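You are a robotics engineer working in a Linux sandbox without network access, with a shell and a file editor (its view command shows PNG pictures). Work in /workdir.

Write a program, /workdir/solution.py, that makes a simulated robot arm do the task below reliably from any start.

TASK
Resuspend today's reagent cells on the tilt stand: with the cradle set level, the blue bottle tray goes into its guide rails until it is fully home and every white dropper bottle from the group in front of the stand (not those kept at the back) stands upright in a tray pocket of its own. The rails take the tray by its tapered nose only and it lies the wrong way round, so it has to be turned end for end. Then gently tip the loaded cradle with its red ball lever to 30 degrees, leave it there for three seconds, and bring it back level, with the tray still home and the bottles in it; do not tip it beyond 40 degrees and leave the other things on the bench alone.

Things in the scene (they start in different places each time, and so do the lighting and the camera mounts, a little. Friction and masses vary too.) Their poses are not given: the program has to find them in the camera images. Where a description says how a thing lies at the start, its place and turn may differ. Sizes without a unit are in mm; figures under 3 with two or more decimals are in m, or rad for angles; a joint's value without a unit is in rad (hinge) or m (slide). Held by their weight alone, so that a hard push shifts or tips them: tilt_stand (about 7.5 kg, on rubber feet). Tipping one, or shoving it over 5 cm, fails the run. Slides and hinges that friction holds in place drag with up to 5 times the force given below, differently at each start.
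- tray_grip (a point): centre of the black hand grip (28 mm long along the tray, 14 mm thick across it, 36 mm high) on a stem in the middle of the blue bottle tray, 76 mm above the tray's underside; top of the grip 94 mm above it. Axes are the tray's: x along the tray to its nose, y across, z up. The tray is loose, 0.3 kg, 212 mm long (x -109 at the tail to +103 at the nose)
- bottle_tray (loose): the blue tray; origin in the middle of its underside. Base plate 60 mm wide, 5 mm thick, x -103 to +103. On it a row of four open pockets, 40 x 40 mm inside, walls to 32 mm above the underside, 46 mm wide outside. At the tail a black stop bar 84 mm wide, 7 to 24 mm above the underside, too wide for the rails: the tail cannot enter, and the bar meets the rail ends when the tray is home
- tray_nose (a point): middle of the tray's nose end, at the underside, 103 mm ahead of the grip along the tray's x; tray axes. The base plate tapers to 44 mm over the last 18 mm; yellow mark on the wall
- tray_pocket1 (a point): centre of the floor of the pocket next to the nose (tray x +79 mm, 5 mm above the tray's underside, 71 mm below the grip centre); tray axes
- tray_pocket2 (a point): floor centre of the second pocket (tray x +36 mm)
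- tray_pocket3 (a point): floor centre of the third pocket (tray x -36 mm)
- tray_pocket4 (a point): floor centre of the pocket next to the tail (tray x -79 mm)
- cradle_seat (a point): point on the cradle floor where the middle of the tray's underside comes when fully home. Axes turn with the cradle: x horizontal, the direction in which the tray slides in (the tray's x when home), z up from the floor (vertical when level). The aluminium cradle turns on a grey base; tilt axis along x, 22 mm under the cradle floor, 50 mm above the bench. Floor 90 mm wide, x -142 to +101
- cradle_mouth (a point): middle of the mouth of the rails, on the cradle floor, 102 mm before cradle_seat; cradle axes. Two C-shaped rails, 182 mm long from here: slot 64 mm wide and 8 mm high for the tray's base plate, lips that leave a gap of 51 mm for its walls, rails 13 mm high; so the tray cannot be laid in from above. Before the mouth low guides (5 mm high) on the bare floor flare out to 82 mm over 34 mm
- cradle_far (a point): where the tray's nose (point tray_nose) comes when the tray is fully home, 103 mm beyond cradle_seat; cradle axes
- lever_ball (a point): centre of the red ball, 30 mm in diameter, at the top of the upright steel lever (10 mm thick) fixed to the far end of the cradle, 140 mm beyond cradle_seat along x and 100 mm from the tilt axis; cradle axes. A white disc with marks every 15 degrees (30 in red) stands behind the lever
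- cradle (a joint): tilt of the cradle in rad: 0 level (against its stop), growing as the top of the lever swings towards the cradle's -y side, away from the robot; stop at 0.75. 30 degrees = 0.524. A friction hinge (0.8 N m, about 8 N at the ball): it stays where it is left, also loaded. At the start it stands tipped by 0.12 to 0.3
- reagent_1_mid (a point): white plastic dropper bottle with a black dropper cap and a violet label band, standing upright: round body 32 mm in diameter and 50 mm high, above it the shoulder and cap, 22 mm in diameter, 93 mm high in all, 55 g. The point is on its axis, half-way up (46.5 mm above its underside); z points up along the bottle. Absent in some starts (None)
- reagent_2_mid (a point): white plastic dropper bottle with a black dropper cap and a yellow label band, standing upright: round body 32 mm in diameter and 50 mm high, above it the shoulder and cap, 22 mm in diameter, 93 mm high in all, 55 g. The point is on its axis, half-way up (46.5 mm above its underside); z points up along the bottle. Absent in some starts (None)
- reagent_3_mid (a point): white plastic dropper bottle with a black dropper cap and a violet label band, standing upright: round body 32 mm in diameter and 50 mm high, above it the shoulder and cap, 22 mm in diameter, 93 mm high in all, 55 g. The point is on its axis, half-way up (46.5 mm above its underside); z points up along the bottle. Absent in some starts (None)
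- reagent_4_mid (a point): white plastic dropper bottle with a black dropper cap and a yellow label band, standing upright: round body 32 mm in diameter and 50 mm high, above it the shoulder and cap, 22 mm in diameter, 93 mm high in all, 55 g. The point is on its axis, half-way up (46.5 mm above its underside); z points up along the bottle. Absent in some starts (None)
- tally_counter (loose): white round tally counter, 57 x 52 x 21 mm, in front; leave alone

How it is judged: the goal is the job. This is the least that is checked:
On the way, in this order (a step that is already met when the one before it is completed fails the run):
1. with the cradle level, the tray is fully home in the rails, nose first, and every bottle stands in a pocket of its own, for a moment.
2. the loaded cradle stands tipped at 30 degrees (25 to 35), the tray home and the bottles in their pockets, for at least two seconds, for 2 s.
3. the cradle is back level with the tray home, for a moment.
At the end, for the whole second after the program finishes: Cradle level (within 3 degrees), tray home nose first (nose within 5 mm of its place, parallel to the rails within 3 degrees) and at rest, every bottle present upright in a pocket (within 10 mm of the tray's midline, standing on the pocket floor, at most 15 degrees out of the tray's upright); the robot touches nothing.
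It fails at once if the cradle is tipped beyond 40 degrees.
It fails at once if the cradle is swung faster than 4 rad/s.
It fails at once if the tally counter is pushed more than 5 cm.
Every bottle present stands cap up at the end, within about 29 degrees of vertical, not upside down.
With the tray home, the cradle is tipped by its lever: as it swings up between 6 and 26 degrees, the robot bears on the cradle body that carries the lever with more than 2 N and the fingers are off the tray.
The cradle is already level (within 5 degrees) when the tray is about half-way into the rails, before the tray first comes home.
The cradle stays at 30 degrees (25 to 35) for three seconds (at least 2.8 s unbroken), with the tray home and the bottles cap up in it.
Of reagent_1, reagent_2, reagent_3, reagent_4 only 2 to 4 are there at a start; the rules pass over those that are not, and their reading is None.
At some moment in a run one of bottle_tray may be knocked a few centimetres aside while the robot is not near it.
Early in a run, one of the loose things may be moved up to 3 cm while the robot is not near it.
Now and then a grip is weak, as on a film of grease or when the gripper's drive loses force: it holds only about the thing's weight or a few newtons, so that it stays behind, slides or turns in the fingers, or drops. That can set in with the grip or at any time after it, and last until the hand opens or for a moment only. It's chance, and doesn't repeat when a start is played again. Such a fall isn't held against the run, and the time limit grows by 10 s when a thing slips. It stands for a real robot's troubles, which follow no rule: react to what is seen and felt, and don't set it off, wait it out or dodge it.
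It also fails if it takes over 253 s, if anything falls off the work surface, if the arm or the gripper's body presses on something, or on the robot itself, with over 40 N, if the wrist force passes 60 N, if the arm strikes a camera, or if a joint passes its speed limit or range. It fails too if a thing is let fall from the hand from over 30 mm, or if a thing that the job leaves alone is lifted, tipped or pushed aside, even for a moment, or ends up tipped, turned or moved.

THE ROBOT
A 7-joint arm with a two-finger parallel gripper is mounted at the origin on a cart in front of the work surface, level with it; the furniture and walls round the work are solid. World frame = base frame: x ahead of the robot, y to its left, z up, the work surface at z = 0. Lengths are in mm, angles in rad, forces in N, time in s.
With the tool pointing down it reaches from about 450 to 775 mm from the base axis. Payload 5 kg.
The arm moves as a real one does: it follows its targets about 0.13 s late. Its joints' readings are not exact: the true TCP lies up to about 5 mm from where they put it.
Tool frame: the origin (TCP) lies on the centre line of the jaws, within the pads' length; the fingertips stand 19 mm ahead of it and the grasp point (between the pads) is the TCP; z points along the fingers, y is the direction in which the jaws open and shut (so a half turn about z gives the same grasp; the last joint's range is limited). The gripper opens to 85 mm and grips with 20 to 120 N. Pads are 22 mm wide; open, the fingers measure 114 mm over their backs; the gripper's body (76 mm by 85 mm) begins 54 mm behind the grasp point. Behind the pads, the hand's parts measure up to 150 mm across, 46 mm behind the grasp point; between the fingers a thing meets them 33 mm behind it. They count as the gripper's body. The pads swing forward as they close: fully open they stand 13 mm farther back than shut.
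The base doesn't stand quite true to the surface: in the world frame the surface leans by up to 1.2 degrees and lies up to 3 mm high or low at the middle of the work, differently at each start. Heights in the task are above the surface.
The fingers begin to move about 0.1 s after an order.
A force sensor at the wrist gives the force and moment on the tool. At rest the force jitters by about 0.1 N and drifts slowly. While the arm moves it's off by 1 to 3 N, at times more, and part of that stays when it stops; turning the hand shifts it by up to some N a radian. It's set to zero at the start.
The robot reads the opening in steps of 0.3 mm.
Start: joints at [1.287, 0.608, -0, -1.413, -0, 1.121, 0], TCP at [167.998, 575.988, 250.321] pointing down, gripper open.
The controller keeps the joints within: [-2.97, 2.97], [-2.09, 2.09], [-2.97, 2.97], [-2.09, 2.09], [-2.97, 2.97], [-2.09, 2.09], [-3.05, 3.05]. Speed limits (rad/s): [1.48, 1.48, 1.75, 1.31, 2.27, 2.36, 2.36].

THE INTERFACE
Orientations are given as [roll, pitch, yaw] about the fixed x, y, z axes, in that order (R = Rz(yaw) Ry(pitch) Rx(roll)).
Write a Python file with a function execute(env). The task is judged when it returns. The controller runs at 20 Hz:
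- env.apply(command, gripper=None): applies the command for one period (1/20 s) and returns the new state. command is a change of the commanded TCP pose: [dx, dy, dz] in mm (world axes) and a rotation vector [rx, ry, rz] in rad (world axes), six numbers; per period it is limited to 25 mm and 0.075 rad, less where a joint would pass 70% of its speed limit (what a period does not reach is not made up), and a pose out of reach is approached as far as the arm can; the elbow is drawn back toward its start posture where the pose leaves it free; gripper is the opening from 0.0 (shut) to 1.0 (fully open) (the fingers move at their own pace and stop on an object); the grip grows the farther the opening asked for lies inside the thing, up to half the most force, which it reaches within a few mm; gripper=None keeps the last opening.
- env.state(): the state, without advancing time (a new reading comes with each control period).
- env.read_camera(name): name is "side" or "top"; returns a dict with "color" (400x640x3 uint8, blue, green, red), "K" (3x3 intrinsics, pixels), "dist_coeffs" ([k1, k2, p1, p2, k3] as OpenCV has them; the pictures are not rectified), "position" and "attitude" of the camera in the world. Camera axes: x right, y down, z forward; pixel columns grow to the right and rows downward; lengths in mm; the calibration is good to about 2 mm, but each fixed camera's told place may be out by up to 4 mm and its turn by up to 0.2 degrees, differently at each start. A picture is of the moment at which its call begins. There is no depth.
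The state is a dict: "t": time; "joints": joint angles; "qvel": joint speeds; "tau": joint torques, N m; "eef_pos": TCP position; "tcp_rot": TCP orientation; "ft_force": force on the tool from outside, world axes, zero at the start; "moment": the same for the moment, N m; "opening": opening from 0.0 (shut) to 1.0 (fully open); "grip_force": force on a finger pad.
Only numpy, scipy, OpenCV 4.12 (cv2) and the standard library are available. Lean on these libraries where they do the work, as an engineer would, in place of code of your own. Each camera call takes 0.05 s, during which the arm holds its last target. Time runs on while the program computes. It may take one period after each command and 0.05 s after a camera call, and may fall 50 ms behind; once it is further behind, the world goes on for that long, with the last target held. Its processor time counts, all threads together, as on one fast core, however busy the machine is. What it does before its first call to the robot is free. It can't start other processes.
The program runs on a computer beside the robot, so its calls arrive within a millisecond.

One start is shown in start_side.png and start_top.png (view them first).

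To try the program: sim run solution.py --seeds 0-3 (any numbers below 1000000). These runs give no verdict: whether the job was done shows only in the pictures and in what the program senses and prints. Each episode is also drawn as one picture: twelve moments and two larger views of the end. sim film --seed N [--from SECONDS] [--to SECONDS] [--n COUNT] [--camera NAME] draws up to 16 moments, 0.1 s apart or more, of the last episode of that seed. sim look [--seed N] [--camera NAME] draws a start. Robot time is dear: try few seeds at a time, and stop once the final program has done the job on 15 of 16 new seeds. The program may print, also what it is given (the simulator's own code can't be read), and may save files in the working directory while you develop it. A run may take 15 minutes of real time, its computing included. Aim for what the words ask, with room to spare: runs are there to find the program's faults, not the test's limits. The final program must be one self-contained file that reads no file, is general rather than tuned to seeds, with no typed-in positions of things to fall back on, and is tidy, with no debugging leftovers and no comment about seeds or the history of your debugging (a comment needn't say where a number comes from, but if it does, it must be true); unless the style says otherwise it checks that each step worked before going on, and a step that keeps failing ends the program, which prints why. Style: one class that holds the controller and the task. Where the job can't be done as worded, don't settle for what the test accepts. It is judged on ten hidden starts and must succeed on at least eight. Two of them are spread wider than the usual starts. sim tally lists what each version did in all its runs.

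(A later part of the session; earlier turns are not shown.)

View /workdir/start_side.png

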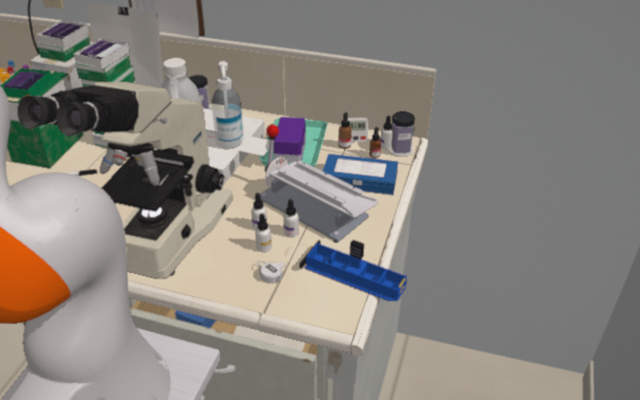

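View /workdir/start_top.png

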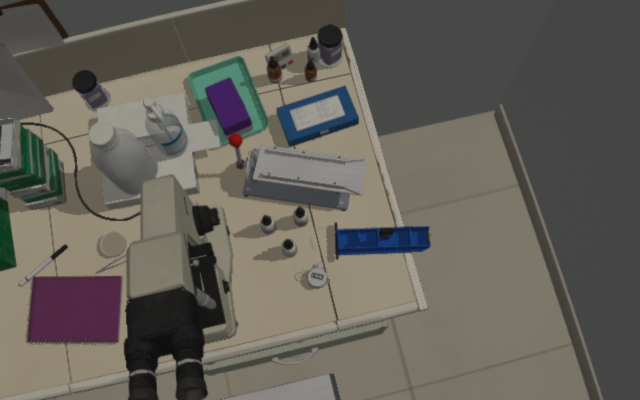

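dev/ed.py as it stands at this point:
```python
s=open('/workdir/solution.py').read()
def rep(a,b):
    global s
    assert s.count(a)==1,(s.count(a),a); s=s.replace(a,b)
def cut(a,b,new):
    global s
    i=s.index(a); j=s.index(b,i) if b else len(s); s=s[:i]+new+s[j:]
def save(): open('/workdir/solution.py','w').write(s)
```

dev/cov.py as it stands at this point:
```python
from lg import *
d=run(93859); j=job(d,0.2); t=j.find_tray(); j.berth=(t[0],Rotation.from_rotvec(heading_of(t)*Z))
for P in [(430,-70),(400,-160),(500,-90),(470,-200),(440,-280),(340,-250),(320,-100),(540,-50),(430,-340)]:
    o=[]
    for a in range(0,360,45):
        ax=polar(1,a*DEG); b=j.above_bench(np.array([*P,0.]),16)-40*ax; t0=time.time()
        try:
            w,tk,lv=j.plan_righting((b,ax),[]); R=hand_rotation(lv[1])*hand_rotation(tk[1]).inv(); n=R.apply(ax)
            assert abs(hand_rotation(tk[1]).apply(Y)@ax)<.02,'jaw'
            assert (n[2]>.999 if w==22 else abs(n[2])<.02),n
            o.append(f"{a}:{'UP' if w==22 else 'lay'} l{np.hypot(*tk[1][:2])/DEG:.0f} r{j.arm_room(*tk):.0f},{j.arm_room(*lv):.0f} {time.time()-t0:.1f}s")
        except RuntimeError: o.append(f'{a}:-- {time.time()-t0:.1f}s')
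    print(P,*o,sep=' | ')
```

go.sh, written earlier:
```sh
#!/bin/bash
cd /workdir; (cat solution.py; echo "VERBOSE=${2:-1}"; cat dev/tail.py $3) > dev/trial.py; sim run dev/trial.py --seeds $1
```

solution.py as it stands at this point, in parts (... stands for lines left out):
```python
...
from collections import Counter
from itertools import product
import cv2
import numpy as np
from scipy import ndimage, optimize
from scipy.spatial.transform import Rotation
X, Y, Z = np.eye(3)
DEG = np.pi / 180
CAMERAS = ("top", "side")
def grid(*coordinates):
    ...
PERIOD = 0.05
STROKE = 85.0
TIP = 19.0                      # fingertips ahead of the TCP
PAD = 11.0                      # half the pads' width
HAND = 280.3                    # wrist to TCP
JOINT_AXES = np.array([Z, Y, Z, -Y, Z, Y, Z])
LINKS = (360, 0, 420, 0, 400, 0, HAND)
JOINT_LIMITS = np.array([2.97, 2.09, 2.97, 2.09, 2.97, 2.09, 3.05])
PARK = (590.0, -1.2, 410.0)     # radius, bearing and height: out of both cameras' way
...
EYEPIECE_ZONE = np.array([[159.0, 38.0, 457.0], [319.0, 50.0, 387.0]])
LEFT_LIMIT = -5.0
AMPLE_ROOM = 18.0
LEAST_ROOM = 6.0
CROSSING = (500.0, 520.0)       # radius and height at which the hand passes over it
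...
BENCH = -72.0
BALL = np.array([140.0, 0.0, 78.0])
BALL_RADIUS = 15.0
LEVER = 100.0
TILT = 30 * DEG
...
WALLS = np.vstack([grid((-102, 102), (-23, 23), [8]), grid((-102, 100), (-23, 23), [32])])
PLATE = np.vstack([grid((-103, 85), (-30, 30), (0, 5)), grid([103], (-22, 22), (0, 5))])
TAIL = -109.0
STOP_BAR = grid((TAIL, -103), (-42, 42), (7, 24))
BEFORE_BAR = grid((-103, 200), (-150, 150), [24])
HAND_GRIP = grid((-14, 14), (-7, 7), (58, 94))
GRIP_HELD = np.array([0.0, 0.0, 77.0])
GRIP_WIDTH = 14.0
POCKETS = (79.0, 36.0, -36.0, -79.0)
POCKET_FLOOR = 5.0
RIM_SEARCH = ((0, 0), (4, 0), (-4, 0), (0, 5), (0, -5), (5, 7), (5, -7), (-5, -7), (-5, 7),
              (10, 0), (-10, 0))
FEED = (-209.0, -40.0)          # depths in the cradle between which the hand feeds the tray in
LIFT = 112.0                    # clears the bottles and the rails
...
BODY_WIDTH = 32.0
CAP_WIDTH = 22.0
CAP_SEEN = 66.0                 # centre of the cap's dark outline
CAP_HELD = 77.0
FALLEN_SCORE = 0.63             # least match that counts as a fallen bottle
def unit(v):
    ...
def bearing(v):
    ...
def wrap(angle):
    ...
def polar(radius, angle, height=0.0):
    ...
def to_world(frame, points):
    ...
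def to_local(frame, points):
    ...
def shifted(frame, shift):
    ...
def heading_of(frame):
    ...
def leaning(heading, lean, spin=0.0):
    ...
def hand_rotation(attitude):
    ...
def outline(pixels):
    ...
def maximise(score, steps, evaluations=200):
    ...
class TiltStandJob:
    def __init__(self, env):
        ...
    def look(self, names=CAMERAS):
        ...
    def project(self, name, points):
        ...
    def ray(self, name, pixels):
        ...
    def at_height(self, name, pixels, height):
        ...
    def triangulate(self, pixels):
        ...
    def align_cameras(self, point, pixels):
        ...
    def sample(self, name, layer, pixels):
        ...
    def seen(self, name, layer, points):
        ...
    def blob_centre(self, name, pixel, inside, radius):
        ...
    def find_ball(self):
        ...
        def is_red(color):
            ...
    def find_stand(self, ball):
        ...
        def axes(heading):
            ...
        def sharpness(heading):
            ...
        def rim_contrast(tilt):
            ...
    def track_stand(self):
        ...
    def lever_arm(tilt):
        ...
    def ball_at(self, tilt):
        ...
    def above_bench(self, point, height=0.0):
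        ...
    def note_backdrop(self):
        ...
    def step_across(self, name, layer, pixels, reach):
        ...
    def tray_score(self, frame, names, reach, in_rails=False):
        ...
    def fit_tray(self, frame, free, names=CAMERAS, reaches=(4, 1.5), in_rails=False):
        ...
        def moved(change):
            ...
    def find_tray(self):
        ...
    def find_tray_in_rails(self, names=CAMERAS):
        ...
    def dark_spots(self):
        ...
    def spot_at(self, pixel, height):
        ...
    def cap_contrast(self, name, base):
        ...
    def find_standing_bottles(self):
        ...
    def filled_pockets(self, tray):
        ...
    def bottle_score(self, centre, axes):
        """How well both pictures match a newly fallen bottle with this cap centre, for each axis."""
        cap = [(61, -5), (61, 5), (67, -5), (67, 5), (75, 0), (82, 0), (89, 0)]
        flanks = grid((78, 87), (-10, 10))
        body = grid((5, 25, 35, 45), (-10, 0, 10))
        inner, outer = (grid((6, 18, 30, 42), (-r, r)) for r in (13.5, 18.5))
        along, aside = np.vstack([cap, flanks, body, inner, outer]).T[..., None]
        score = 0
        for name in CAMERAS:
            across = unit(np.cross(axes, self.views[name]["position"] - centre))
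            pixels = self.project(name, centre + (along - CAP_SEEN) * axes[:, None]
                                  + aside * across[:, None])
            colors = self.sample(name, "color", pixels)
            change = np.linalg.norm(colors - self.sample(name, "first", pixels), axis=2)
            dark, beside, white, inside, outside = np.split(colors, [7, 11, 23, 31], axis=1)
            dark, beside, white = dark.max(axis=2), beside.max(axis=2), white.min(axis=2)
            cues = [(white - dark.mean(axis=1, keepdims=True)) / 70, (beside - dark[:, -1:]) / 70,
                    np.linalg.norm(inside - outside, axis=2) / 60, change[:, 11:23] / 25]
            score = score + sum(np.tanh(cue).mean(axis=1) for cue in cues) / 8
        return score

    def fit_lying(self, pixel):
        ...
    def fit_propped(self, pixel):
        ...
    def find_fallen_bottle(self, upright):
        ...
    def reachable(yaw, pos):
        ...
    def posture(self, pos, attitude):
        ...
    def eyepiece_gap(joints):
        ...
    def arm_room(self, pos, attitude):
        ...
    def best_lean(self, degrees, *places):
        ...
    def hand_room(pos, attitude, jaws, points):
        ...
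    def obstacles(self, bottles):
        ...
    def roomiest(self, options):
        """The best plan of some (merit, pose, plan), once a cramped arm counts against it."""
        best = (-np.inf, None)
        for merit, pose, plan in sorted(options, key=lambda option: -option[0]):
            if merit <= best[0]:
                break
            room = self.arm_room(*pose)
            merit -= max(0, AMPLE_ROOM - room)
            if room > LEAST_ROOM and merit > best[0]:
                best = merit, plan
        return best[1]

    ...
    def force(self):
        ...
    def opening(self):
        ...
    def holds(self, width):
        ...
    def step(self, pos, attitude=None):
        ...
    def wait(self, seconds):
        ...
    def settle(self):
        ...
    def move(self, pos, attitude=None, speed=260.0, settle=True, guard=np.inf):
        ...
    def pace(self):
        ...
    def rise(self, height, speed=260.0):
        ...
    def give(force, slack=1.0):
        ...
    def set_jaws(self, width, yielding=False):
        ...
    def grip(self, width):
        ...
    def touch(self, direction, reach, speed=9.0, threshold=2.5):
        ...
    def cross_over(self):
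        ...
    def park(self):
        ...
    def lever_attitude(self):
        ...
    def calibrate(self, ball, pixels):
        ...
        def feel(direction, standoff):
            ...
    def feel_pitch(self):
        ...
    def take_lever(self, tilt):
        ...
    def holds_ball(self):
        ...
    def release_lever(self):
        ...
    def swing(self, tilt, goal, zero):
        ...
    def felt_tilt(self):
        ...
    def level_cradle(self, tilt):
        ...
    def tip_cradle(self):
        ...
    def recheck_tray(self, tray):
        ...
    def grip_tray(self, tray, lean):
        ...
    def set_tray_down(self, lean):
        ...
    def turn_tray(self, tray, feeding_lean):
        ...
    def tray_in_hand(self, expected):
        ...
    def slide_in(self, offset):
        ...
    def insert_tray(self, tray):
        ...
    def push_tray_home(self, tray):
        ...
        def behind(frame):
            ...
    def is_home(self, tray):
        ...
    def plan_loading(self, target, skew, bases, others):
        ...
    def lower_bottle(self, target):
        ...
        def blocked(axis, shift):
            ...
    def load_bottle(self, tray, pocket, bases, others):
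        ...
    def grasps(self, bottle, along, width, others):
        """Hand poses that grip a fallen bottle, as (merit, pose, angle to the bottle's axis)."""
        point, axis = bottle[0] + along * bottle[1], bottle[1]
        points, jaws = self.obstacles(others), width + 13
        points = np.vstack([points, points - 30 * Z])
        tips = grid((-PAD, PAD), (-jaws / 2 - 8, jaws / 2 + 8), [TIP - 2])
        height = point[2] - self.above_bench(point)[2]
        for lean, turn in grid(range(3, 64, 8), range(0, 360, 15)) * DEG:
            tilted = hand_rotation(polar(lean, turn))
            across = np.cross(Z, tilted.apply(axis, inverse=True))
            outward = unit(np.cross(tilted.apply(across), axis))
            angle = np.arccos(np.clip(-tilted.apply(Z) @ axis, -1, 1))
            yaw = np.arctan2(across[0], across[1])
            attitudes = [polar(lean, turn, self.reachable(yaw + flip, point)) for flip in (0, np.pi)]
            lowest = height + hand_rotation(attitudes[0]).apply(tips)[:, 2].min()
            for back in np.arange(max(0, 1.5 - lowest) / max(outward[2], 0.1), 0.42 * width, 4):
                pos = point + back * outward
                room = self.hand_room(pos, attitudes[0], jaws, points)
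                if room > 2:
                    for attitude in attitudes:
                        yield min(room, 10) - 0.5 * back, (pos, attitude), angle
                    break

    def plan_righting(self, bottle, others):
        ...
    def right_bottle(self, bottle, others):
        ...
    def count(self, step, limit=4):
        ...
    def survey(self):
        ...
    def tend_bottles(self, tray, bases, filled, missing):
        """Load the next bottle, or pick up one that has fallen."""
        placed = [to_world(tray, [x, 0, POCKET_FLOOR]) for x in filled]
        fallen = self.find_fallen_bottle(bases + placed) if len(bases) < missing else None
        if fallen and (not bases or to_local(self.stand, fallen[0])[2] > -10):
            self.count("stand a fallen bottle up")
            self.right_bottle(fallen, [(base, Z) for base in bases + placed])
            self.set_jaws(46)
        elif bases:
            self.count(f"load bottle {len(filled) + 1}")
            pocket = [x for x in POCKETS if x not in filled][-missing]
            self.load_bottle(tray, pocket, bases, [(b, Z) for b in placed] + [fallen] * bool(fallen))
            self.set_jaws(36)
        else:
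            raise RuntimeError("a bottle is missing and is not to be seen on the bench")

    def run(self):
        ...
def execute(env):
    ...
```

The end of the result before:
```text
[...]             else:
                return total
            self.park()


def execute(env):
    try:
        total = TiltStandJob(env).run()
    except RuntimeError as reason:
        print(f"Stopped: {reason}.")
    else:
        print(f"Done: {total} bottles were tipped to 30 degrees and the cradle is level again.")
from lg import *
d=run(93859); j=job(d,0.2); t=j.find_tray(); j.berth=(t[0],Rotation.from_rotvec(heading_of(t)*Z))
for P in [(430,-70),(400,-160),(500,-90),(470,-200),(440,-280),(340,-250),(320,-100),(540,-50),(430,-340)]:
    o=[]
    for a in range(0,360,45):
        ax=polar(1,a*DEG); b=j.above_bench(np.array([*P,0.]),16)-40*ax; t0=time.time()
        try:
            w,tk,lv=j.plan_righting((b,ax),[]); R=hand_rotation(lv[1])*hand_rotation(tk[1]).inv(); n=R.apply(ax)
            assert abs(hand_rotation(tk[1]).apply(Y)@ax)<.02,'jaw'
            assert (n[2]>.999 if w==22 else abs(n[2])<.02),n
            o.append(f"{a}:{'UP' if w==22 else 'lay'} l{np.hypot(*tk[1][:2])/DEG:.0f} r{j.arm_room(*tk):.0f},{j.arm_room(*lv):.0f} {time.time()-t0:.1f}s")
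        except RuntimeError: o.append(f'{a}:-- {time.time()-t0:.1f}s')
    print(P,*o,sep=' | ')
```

```bash
cd /workdir/dev && python3 - <<'E'
from ed import *
rep("merit -= max(0, AMPLE_ROOM - room)\n","merit -= max(0, AMPLE_ROOM - room) ** 2 / 4\n")
rep('''"""How well both pictures match a newly fallen bottle with this cap centre, for each axis."""''','''"""How well both pictures match a newly fallen bottle with this cap centre, per axis."""''')
rep('''            attitudes = [polar(lean, turn, self.reachable(yaw + flip, point)) for flip in (0, np.pi)]
''','''            attitudes = [polar(lean, turn, self.reachable(yaw + flip, point))
                         for flip in (0, np.pi)]
''')
rep('''            self.load_bottle(tray, pocket, bases, [(b, Z) for b in placed] + [fallen] * bool(fallen))
''','''            others = [(base, Z) for base in placed] + ([fallen] if fallen else [])
            self.load_bottle(tray, pocket, bases, others)
''')
save()
E
awk 'length>100{print FILENAME": "FNR}' ../solution.py; python3 cov.py; ./go.sh 10 1 dev/hook_rim.py | tail -70
```

```text
(430, -70) | 0:lay l19 r13,14 0.6s | 45:lay l19 r15,7 0.9s | 90:lay l27 r20,15 0.7s | 135:lay l19 r17,14 0.8s | 180:lay l19 r16,23 0.3s | 225:lay l19 r15,34 0.6s | 270:UP l43 r34,51 0.1s | 315:lay l43 r14,55 0.7s
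(400, -160) | 0:lay l11 r17,23 0.5s | 45:lay l11 r17,16 0.6s | 90:lay l11 r16,12 0.4s | 135:lay l11 r18,16 0.7s | 180:lay l11 r17,21 0.8s | 225:UP l59 r24,44 0.1s | 270:UP l43 r41,51 0.1s | 315:UP l27 r17,59 0.1s
(500, -90) | 0:lay l19 r17,11 0.7s | 45:lay l19 r18,15 0.6s | 90:lay l35 r23,17 0.8s | 135:lay l19 r16,18 0.7s | 180:lay l19 r15,31 0.9s | 225:UP l51 r21,48 0.1s | 270:UP l27 r23,59 0.1s | 315:lay l19 r17,14 0.7s
(470, -200) | 0:lay l11 r18,16 0.6s | 45:lay l11 r19,12 0.4s | 90:lay l11 r18,14 0.5s | 135:lay l11 r17,18 0.4s | 180:lay l19 r18,39 0.6s | 225:UP l43 r47,51 0.1s | 270:lay l19 r20,39 0.6s | 315:lay l11 r17,23 0.5s
(440, -280) | 0:lay l3 r17,17 0.4s | 45:lay l3 r18,15 0.1s | 90:lay l3 r17,17 0.3s | 135:lay l3 r17,19 0.5s | 180:UP l27 r11,59 0.2s | 225:UP l43 r55,51 0.1s | 270:UP l59 r53,44 0.1s | 315:lay l3 r16,20 0.4s
(340, -250) | 0:lay l11 r24,23 0.5s | 45:lay l3 r16,20 0.5s | 90:lay l3 r18,16 0.2s | 135:lay l3 r18,15 0.3s | 180:lay l3 r18,19 0.3s | 225:UP l43 r32,51 0.1s | 270:UP l43 r47,51 0.1s | 315:UP l43 r30,51 0.1s
(320, -100) | 0:-- 1.1s | 45:lay l19 r6,14 1.2s | 90:lay l43 r27,21 0.9s | 135:lay l51 r17,27 1.0s | 180:lay l19 r7,16 1.2s | 225:lay l19 r6,18 1.0s | 270:UP l43 r36,51 0.1s | 315:UP l51 r18,48 0.1s
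(540, -50) | 0:-- 0.1s | 45:lay l27 r24,15 0.2s | 90:lay l27 r20,19 0.7s | 135:-- 0.3s | 180:-- 0.1s | 225:UP l43 r24,51 0.1s | 270:lay l27 r18,43 0.3s | 315:-- 0.1s
(430, -340) | 0:lay l3 r23,15 0.1s | 45:lay l3 r25,15 0.1s | 90:lay l3 r18,23 0.1s | 135:lay l3 r21,15 0.2s | 180:UP l27 r17,59 0.1s | 225:UP l43 r56,51 0.1s | 270:UP l43 r50,51 0.1s | 315:UP l43 r39,51 0.1s
    51.9-53.5 touch -> [ 530.5 -391.6  149.4] | Fmax 5 open 13.3 grip 59 loc[-213.7    0.    75.8]
    51.9-58.1 slide_in -> True | Fmax 5 open 13.3 grip 58
    33.2-58.1 insert_tray -> None | Fmax 18 open 13.3 grip 58
    61.3-61.3 find_ball -> ([669.6 -66.4 153.5], {})
    61.3-61.3 find_tray_in_rails -> F([ 613.5 -194.7   74.8] [66.7 -0.3  0. ] loc[-0.5  1.1  0.1])
    61.3-61.3 filled_pockets -> ()
    61.3-61.3 find_standing_bottles -> ([ 500.7 -157.3    2.8], [ 448.2 -105.8    3.1])
    63.2-63.2 find_tray_in_rails -> F([ 614.4 -195.5   74.3] [66.8 -0.3  0. ] loc[-0.8  0.  -0.4])
    64.8-65.2 touch -> None | Fmax 1 open 0.0 grip 0
    65.2-66.5 touch -> [ 565.4 -310.3  102.7] | Fmax 14 open 0.0 grip 0 loc[-125.4   -0.1   28.6]
    61.3-66.8 push_tray_home -> None | Fmax 14 open 0.0 grip 0
    69.3-69.3 find_ball -> ([669.7 -66.4 153.5], {})
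    69.3-69.3 find_tray_in_rails -> F([ 613.6 -194.5   75. ] [66.5 -0.3  0. ] loc[-0.2  1.1  0.3])
    69.3-69.3 filled_pockets -> ()
    69.3-69.3 find_standing_bottles -> ([ 500.7 -157.3    2.8], [ 448.2 -105.8    3.1])
    69.3-69.3 plan_loading -> ([ 500.7 -157.3    2.8], [0.3 0.5 1.1], [0.2 0.5 1.2])
    75.4-75.4 find_tray_in_rails -> F([ 614.7 -194.9   74.2] [66.8 -0.3  0. ] loc[-0.2  0.  -0.5])
    76.7-78.2 touch -> [ 602.2 -220.6  194.5] | Fmax 17 open 20.1 grip 59 loc[-28.1   1.3 119.9]
    78.6-79.1 touch -> [ 602.5 -220.   197.7] | Fmax 3 open 20.1 grip 59 loc[-27.3   1.3 123.2]
    79.1-79.6 touch -> [ 602.4 -220.3  194.8] | Fmax 13 open 20.1 grip 59 loc[-27.7   1.3 120.2]
    80.0-80.7 touch -> None | Fmax 1 open 20.1 grip 59
    80.7-82.9 touch -> [ 600.7 -224.5  168.8] | Fmax 21 open 20.1 grip 59 loc[-32.3   1.3  94.2]
    76.7-82.9 lower_bottle -> True | Fmax 21 open 20.1 grip 59
    69.3-82.9 load_bottle -> None | Fmax 21 open 20.1 grip 59
    86.0-86.0 find_ball -> ([669.6 -66.4 153.5], {})
    86.0-86.0 find_tray_in_rails -> F([ 613.5 -194.3   75. ] [66.7 -0.3  0. ] loc[-0.1  1.3  0.3])
    86.0-86.0 filled_pockets -> (-36.000)
    86.0-86.0 find_standing_bottles -> ([ 448.2 -105.8    3.1])
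    86.0-86.0 plan_loading -> ([ 448.2 -105.8    3.1], [0.2 0.6 1.2], [0.2 0.5 1.2])
    92.6-92.6 find_tray_in_rails -> F([ 614.4 -195.5   74.3] [66.8 -0.3  0. ] loc[-0.8 -0.  -0.5])
    94.0-96.5 touch -> [ 576.2 -263.3  182. ] | Fmax 23 open 20.7 grip 59 loc[-77.6   8.4 107.7]
    86.0-96.5 load_bottle -> None | Fmax 23 open 20.7 grip 59
    99.3-99.3 find_ball -> ([669.7 -66.4 153.5], {})
    99.3-99.3 find_tray_in_rails -> F([ 613.5 -194.4   75.1] [66.7 -0.3  0. ] loc[-0.1  1.3  0.4])
    99.3-99.3 filled_pockets -> (-36.000)
    99.3-99.3 find_standing_bottles -> ()
    99.3-99.3 find_fallen_bottle -> ([ 745.4 -332.5   45.6], [-1.   0.2  0.1])
    99.3-99.3 plan_righting -> (22.000, ([ 674.2 -315.2   55.5], [ 0.4  0.2 -3.5]), ([ 417.1 -316.7   75.8], [0.5 1.  1.1]))
    105.9-109.7 touch -> None | Fmax 1 open 34.9 grip 0
    117.0-119.7 touch -> [ 417.2 -316.7   81.9] | Fmax 11 open 20.4 grip 59 loc[-189.7  133.7    8.3]
    99.3-119.7 right_bottle -> None | Fmax 11 open 20.4 grip 59
    122.8-122.8 find_ball -> ([669.7 -66.4 153.5], {})
    122.8-122.8 find_tray_in_rails -> F([ 613.5 -194.4   75.1] [66.7 -0.3  0. ] loc[-0.2  1.3  0.3])
    122.8-122.8 filled_pockets -> (-36.000)
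    122.8-122.8 find_standing_bottles -> ([ 412.7 -320.4    1.8])
    122.8-122.8 plan_loading -> ([ 412.7 -320.4    1.8], [0.4 0.4 0.8], [0.2 0.5 1.2])
    128.6-128.6 find_tray_in_rails -> F([ 614.4 -195.5   74.4] [66.8 -0.3  0. ] loc[-0.8  0.  -0.4])
    129.6-133.1 touch -> None | Fmax 1 open 20.7 grip 59
    133.1-134.2 touch -> [ 582.6 -266.1  154.4] | Fmax 10 open 20.7 grip 59 loc[-77.8   1.5  80.1]
    129.6-134.2 lower_bottle -> True | Fmax 10 open 20.7 grip 59
    122.8-134.2 load_bottle -> None | Fmax 10 open 20.7 grip 59
    137.2-137.2 find_ball -> ([669.7 -66.4 153.4], {})
    137.2-137.2 find_tray_in_rails -> F([ 613.5 -194.4   75.1] [66.7 -0.3  0. ] loc[-0.2  1.3  0.3])
    137.2-137.2 filled_pockets -> (-36.000, -79.000)
    137.2-137.2 find_standing_bottles -> ()
    137.2-137.2 lever_attitude -> [0.6 0.5 0.9]
    137.2-143.7 take_lever -> [-0.  -0.2 -0.2] | Fmax 8 open 28.1 grip 25
    143.7-148.5 swing -> True | Fmax 20 open 28.1 grip 27
    148.5-148.5 felt_tilt -> 0.528
    148.5-148.5 felt_tilt -> 0.528
    151.5-151.5 felt_tilt -> 0.528
    151.5-156.9 swing -> True | Fmax 24 open 28.1 grip 24
    137.2-158.1 tip_cradle -> None | Fmax 24 open 39.9 grip 0
    160.9-160.9 find_ball -> ([669.6 -66.4 153.5], {})
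    160.9-160.9 find_tray_in_rails -> F([ 613.4 -194.3   75.3] [66.3 -0.3  0. ] loc[-0.1  1.4  0.5])
    160.9-160.9 filled_pockets -> (-36.000, -79.000)
    160.9-160.9 find_standing_bottles -> ()
    END OK
seed 10 drawn, picture: /workdir/pics/film_29_10.png
1 run
```

View /workdir/pics/film_29_10.png

```bash
cd /workdir && sim tally | tail -2; head -40 data/r21214.txt
```

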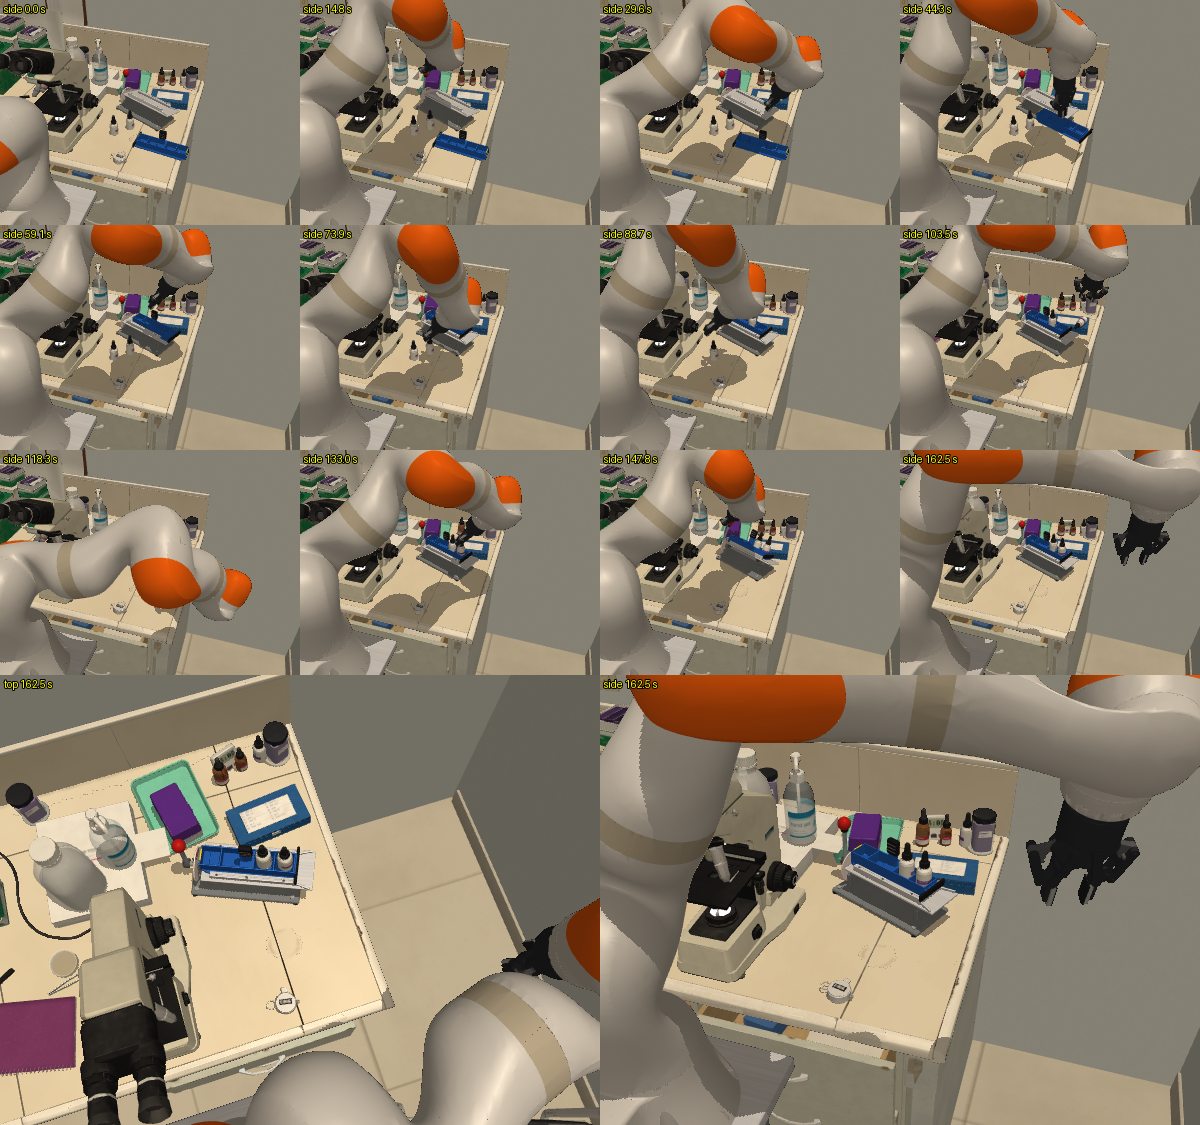

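```text
version 14, dev/trial.py: 1 runs, on seeds 10; peak wrist force 25 N, highest fall 22 mm, largest shift of a thing to be left alone 0 mm
The program as it stands hasn't run.
0.0-0.0 find_ball -> ([689.9 -77.  148.1], {})
0.0-0.0 find_stand -> (F([ 609.9 -194.9   73.8] [66.6  0.   0. ] loc), 0.270)
8.2-8.2 lever_attitude -> [0.6 0.5 0.9]
11.4-13.1 touch -> [681.3 -70.  146.2] | Fmax 6 open 57.9 grip 0 loc[143.  -15.9  72.4]
14.4-16.3 touch -> [674.5 -93.  173.6] | Fmax 11 open -0.0 grip 0 loc[119.2 -18.9  99.9]
17.3-18.9 touch -> [700.1 -62.5 171.2] | Fmax 6 open 0.0 grip 0 loc[157.4 -30.3  97.4]
8.2-19.1 calibrate -> [693.1 -77.  149.9] | Fmax 11 open 0.0 grip 0
19.1-19.1 find_stand -> (F([ 612.9 -194.8   75.6] [66.6  0.   0. ] loc[ 1.3 -2.8  1.8]), 0.270)
19.1-19.1 find_tray -> F([ 417.1 -316.7    1.8] [-95.7   0.8  -0. ] loc[-189.7  131.2  -73.7])
19.1-19.1 lever_attitude -> [0.6 0.5 0.9]
19.1-21.9 take_lever -> [ 0.3  0.1 -0.6] | Fmax 13 open 28.1 grip 25
21.9-25.8 swing -> True | Fmax 25 open 28.1 grip 25
19.1-27.0 level_cradle -> None | Fmax 25 open 39.9 grip 0
28.9-30.6 touch -> [ 564.  -307.7   95.9] | Fmax 10 open 0.0 grip 0 loc[-123.1   -0.    20.4]
27.0-30.6 feel_pitch -> None | Fmax 10 open 0.0 grip 0
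33.2-33.2 find_ball -> ([669.6 -66.4 153.5], {})
33.2-33.2 find_stand -> (F([ 613.4 -194.2   74.7] [66.8 -0.3  0. ] loc[ 0.8 -0.1 -0.8]), 0.015)
33.2-33.2 find_standing_bottles -> ([ 500.7 -157.3    2.8], [ 448.2 -105.8    3.1])
33.2-33.2 find_ball -> ([669.6 -66.4 153.5], {})
33.2-33.2 find_tray_in_rails -> None
33.2-33.2 find_standing_bottles -> ([ 500.7 -157.3    2.8], [ 448.2 -105.8    3.1])
33.2-33.2 find_tray -> F([ 417.1 -316.7    2.1] [-95.7   0.8   0. ] loc[-190.3  133.8  -71.5])
33.2-40.7 grip_tray -> True | Fmax 3 open 13.3 grip 62
44.9-44.9 tray_in_hand -> True
46.1-47.2 touch -> [ 417.1 -316.8   79.5] | Fmax 9 open 13.3 grip 61 loc[-189.9  133.7    5.8]
41.6-47.7 set_tray_down -> True | Fmax 9 open 34.0 grip 0
33.2-49.3 turn_tray -> F([ 418.1 -312.2    1.8] [83.6  0.   0. ] loc[-185.7  134.7  -71.9]) | Fmax 18 open 13.3 grip 59
51.3-51.3 tray_in_hand -> True
51.9-53.5 touch -> [ 530.5 -391.6  149.4] | Fmax 5 open 13.3 grip 59 loc[-213.7    0.    75.8]
51.9-58.1 slide_in -> True | Fmax 5 open 13.3 grip 58
33.2-58.1 insert_tray -> None | Fmax 18 open 13.3 grip 58
61.3-61.3 find_ball -> ([669.6 -66.4 153.5], {})
61.3-61.3 find_tray_in_rails -> F([ 613.5 -194.7   74.8] [66.7 -0.3  0. ] loc[-0.5  1.1  0.1])
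61.3-61.3 filled_pockets -> ()
61.3-61.3 find_standing_bottles -> ([ 500.7 -157.3    2.8], [ 448.2 -105.8    3.1])
63.2-63.2 find_tray_in_rails -> F([ 614.4 -195.5   74.3] [66.8 -0.3  0. ] loc[-0.8  0.  -0.4])
64.8-65.2 touch -> None | Fmax 1 open 0.0 grip 0
65.2-66.5 touch -> [ 565.4 -310.3  102.7] | Fmax 14 open 0.0 grip 0 loc[-125.4   -0.1   28.6]
61.3-66.8 push_tray_home -> None | Fmax 14 open 0.0 grip 0
69.3-69.3 find_ball -> ([669.7 -66.4 153.5], {})
```

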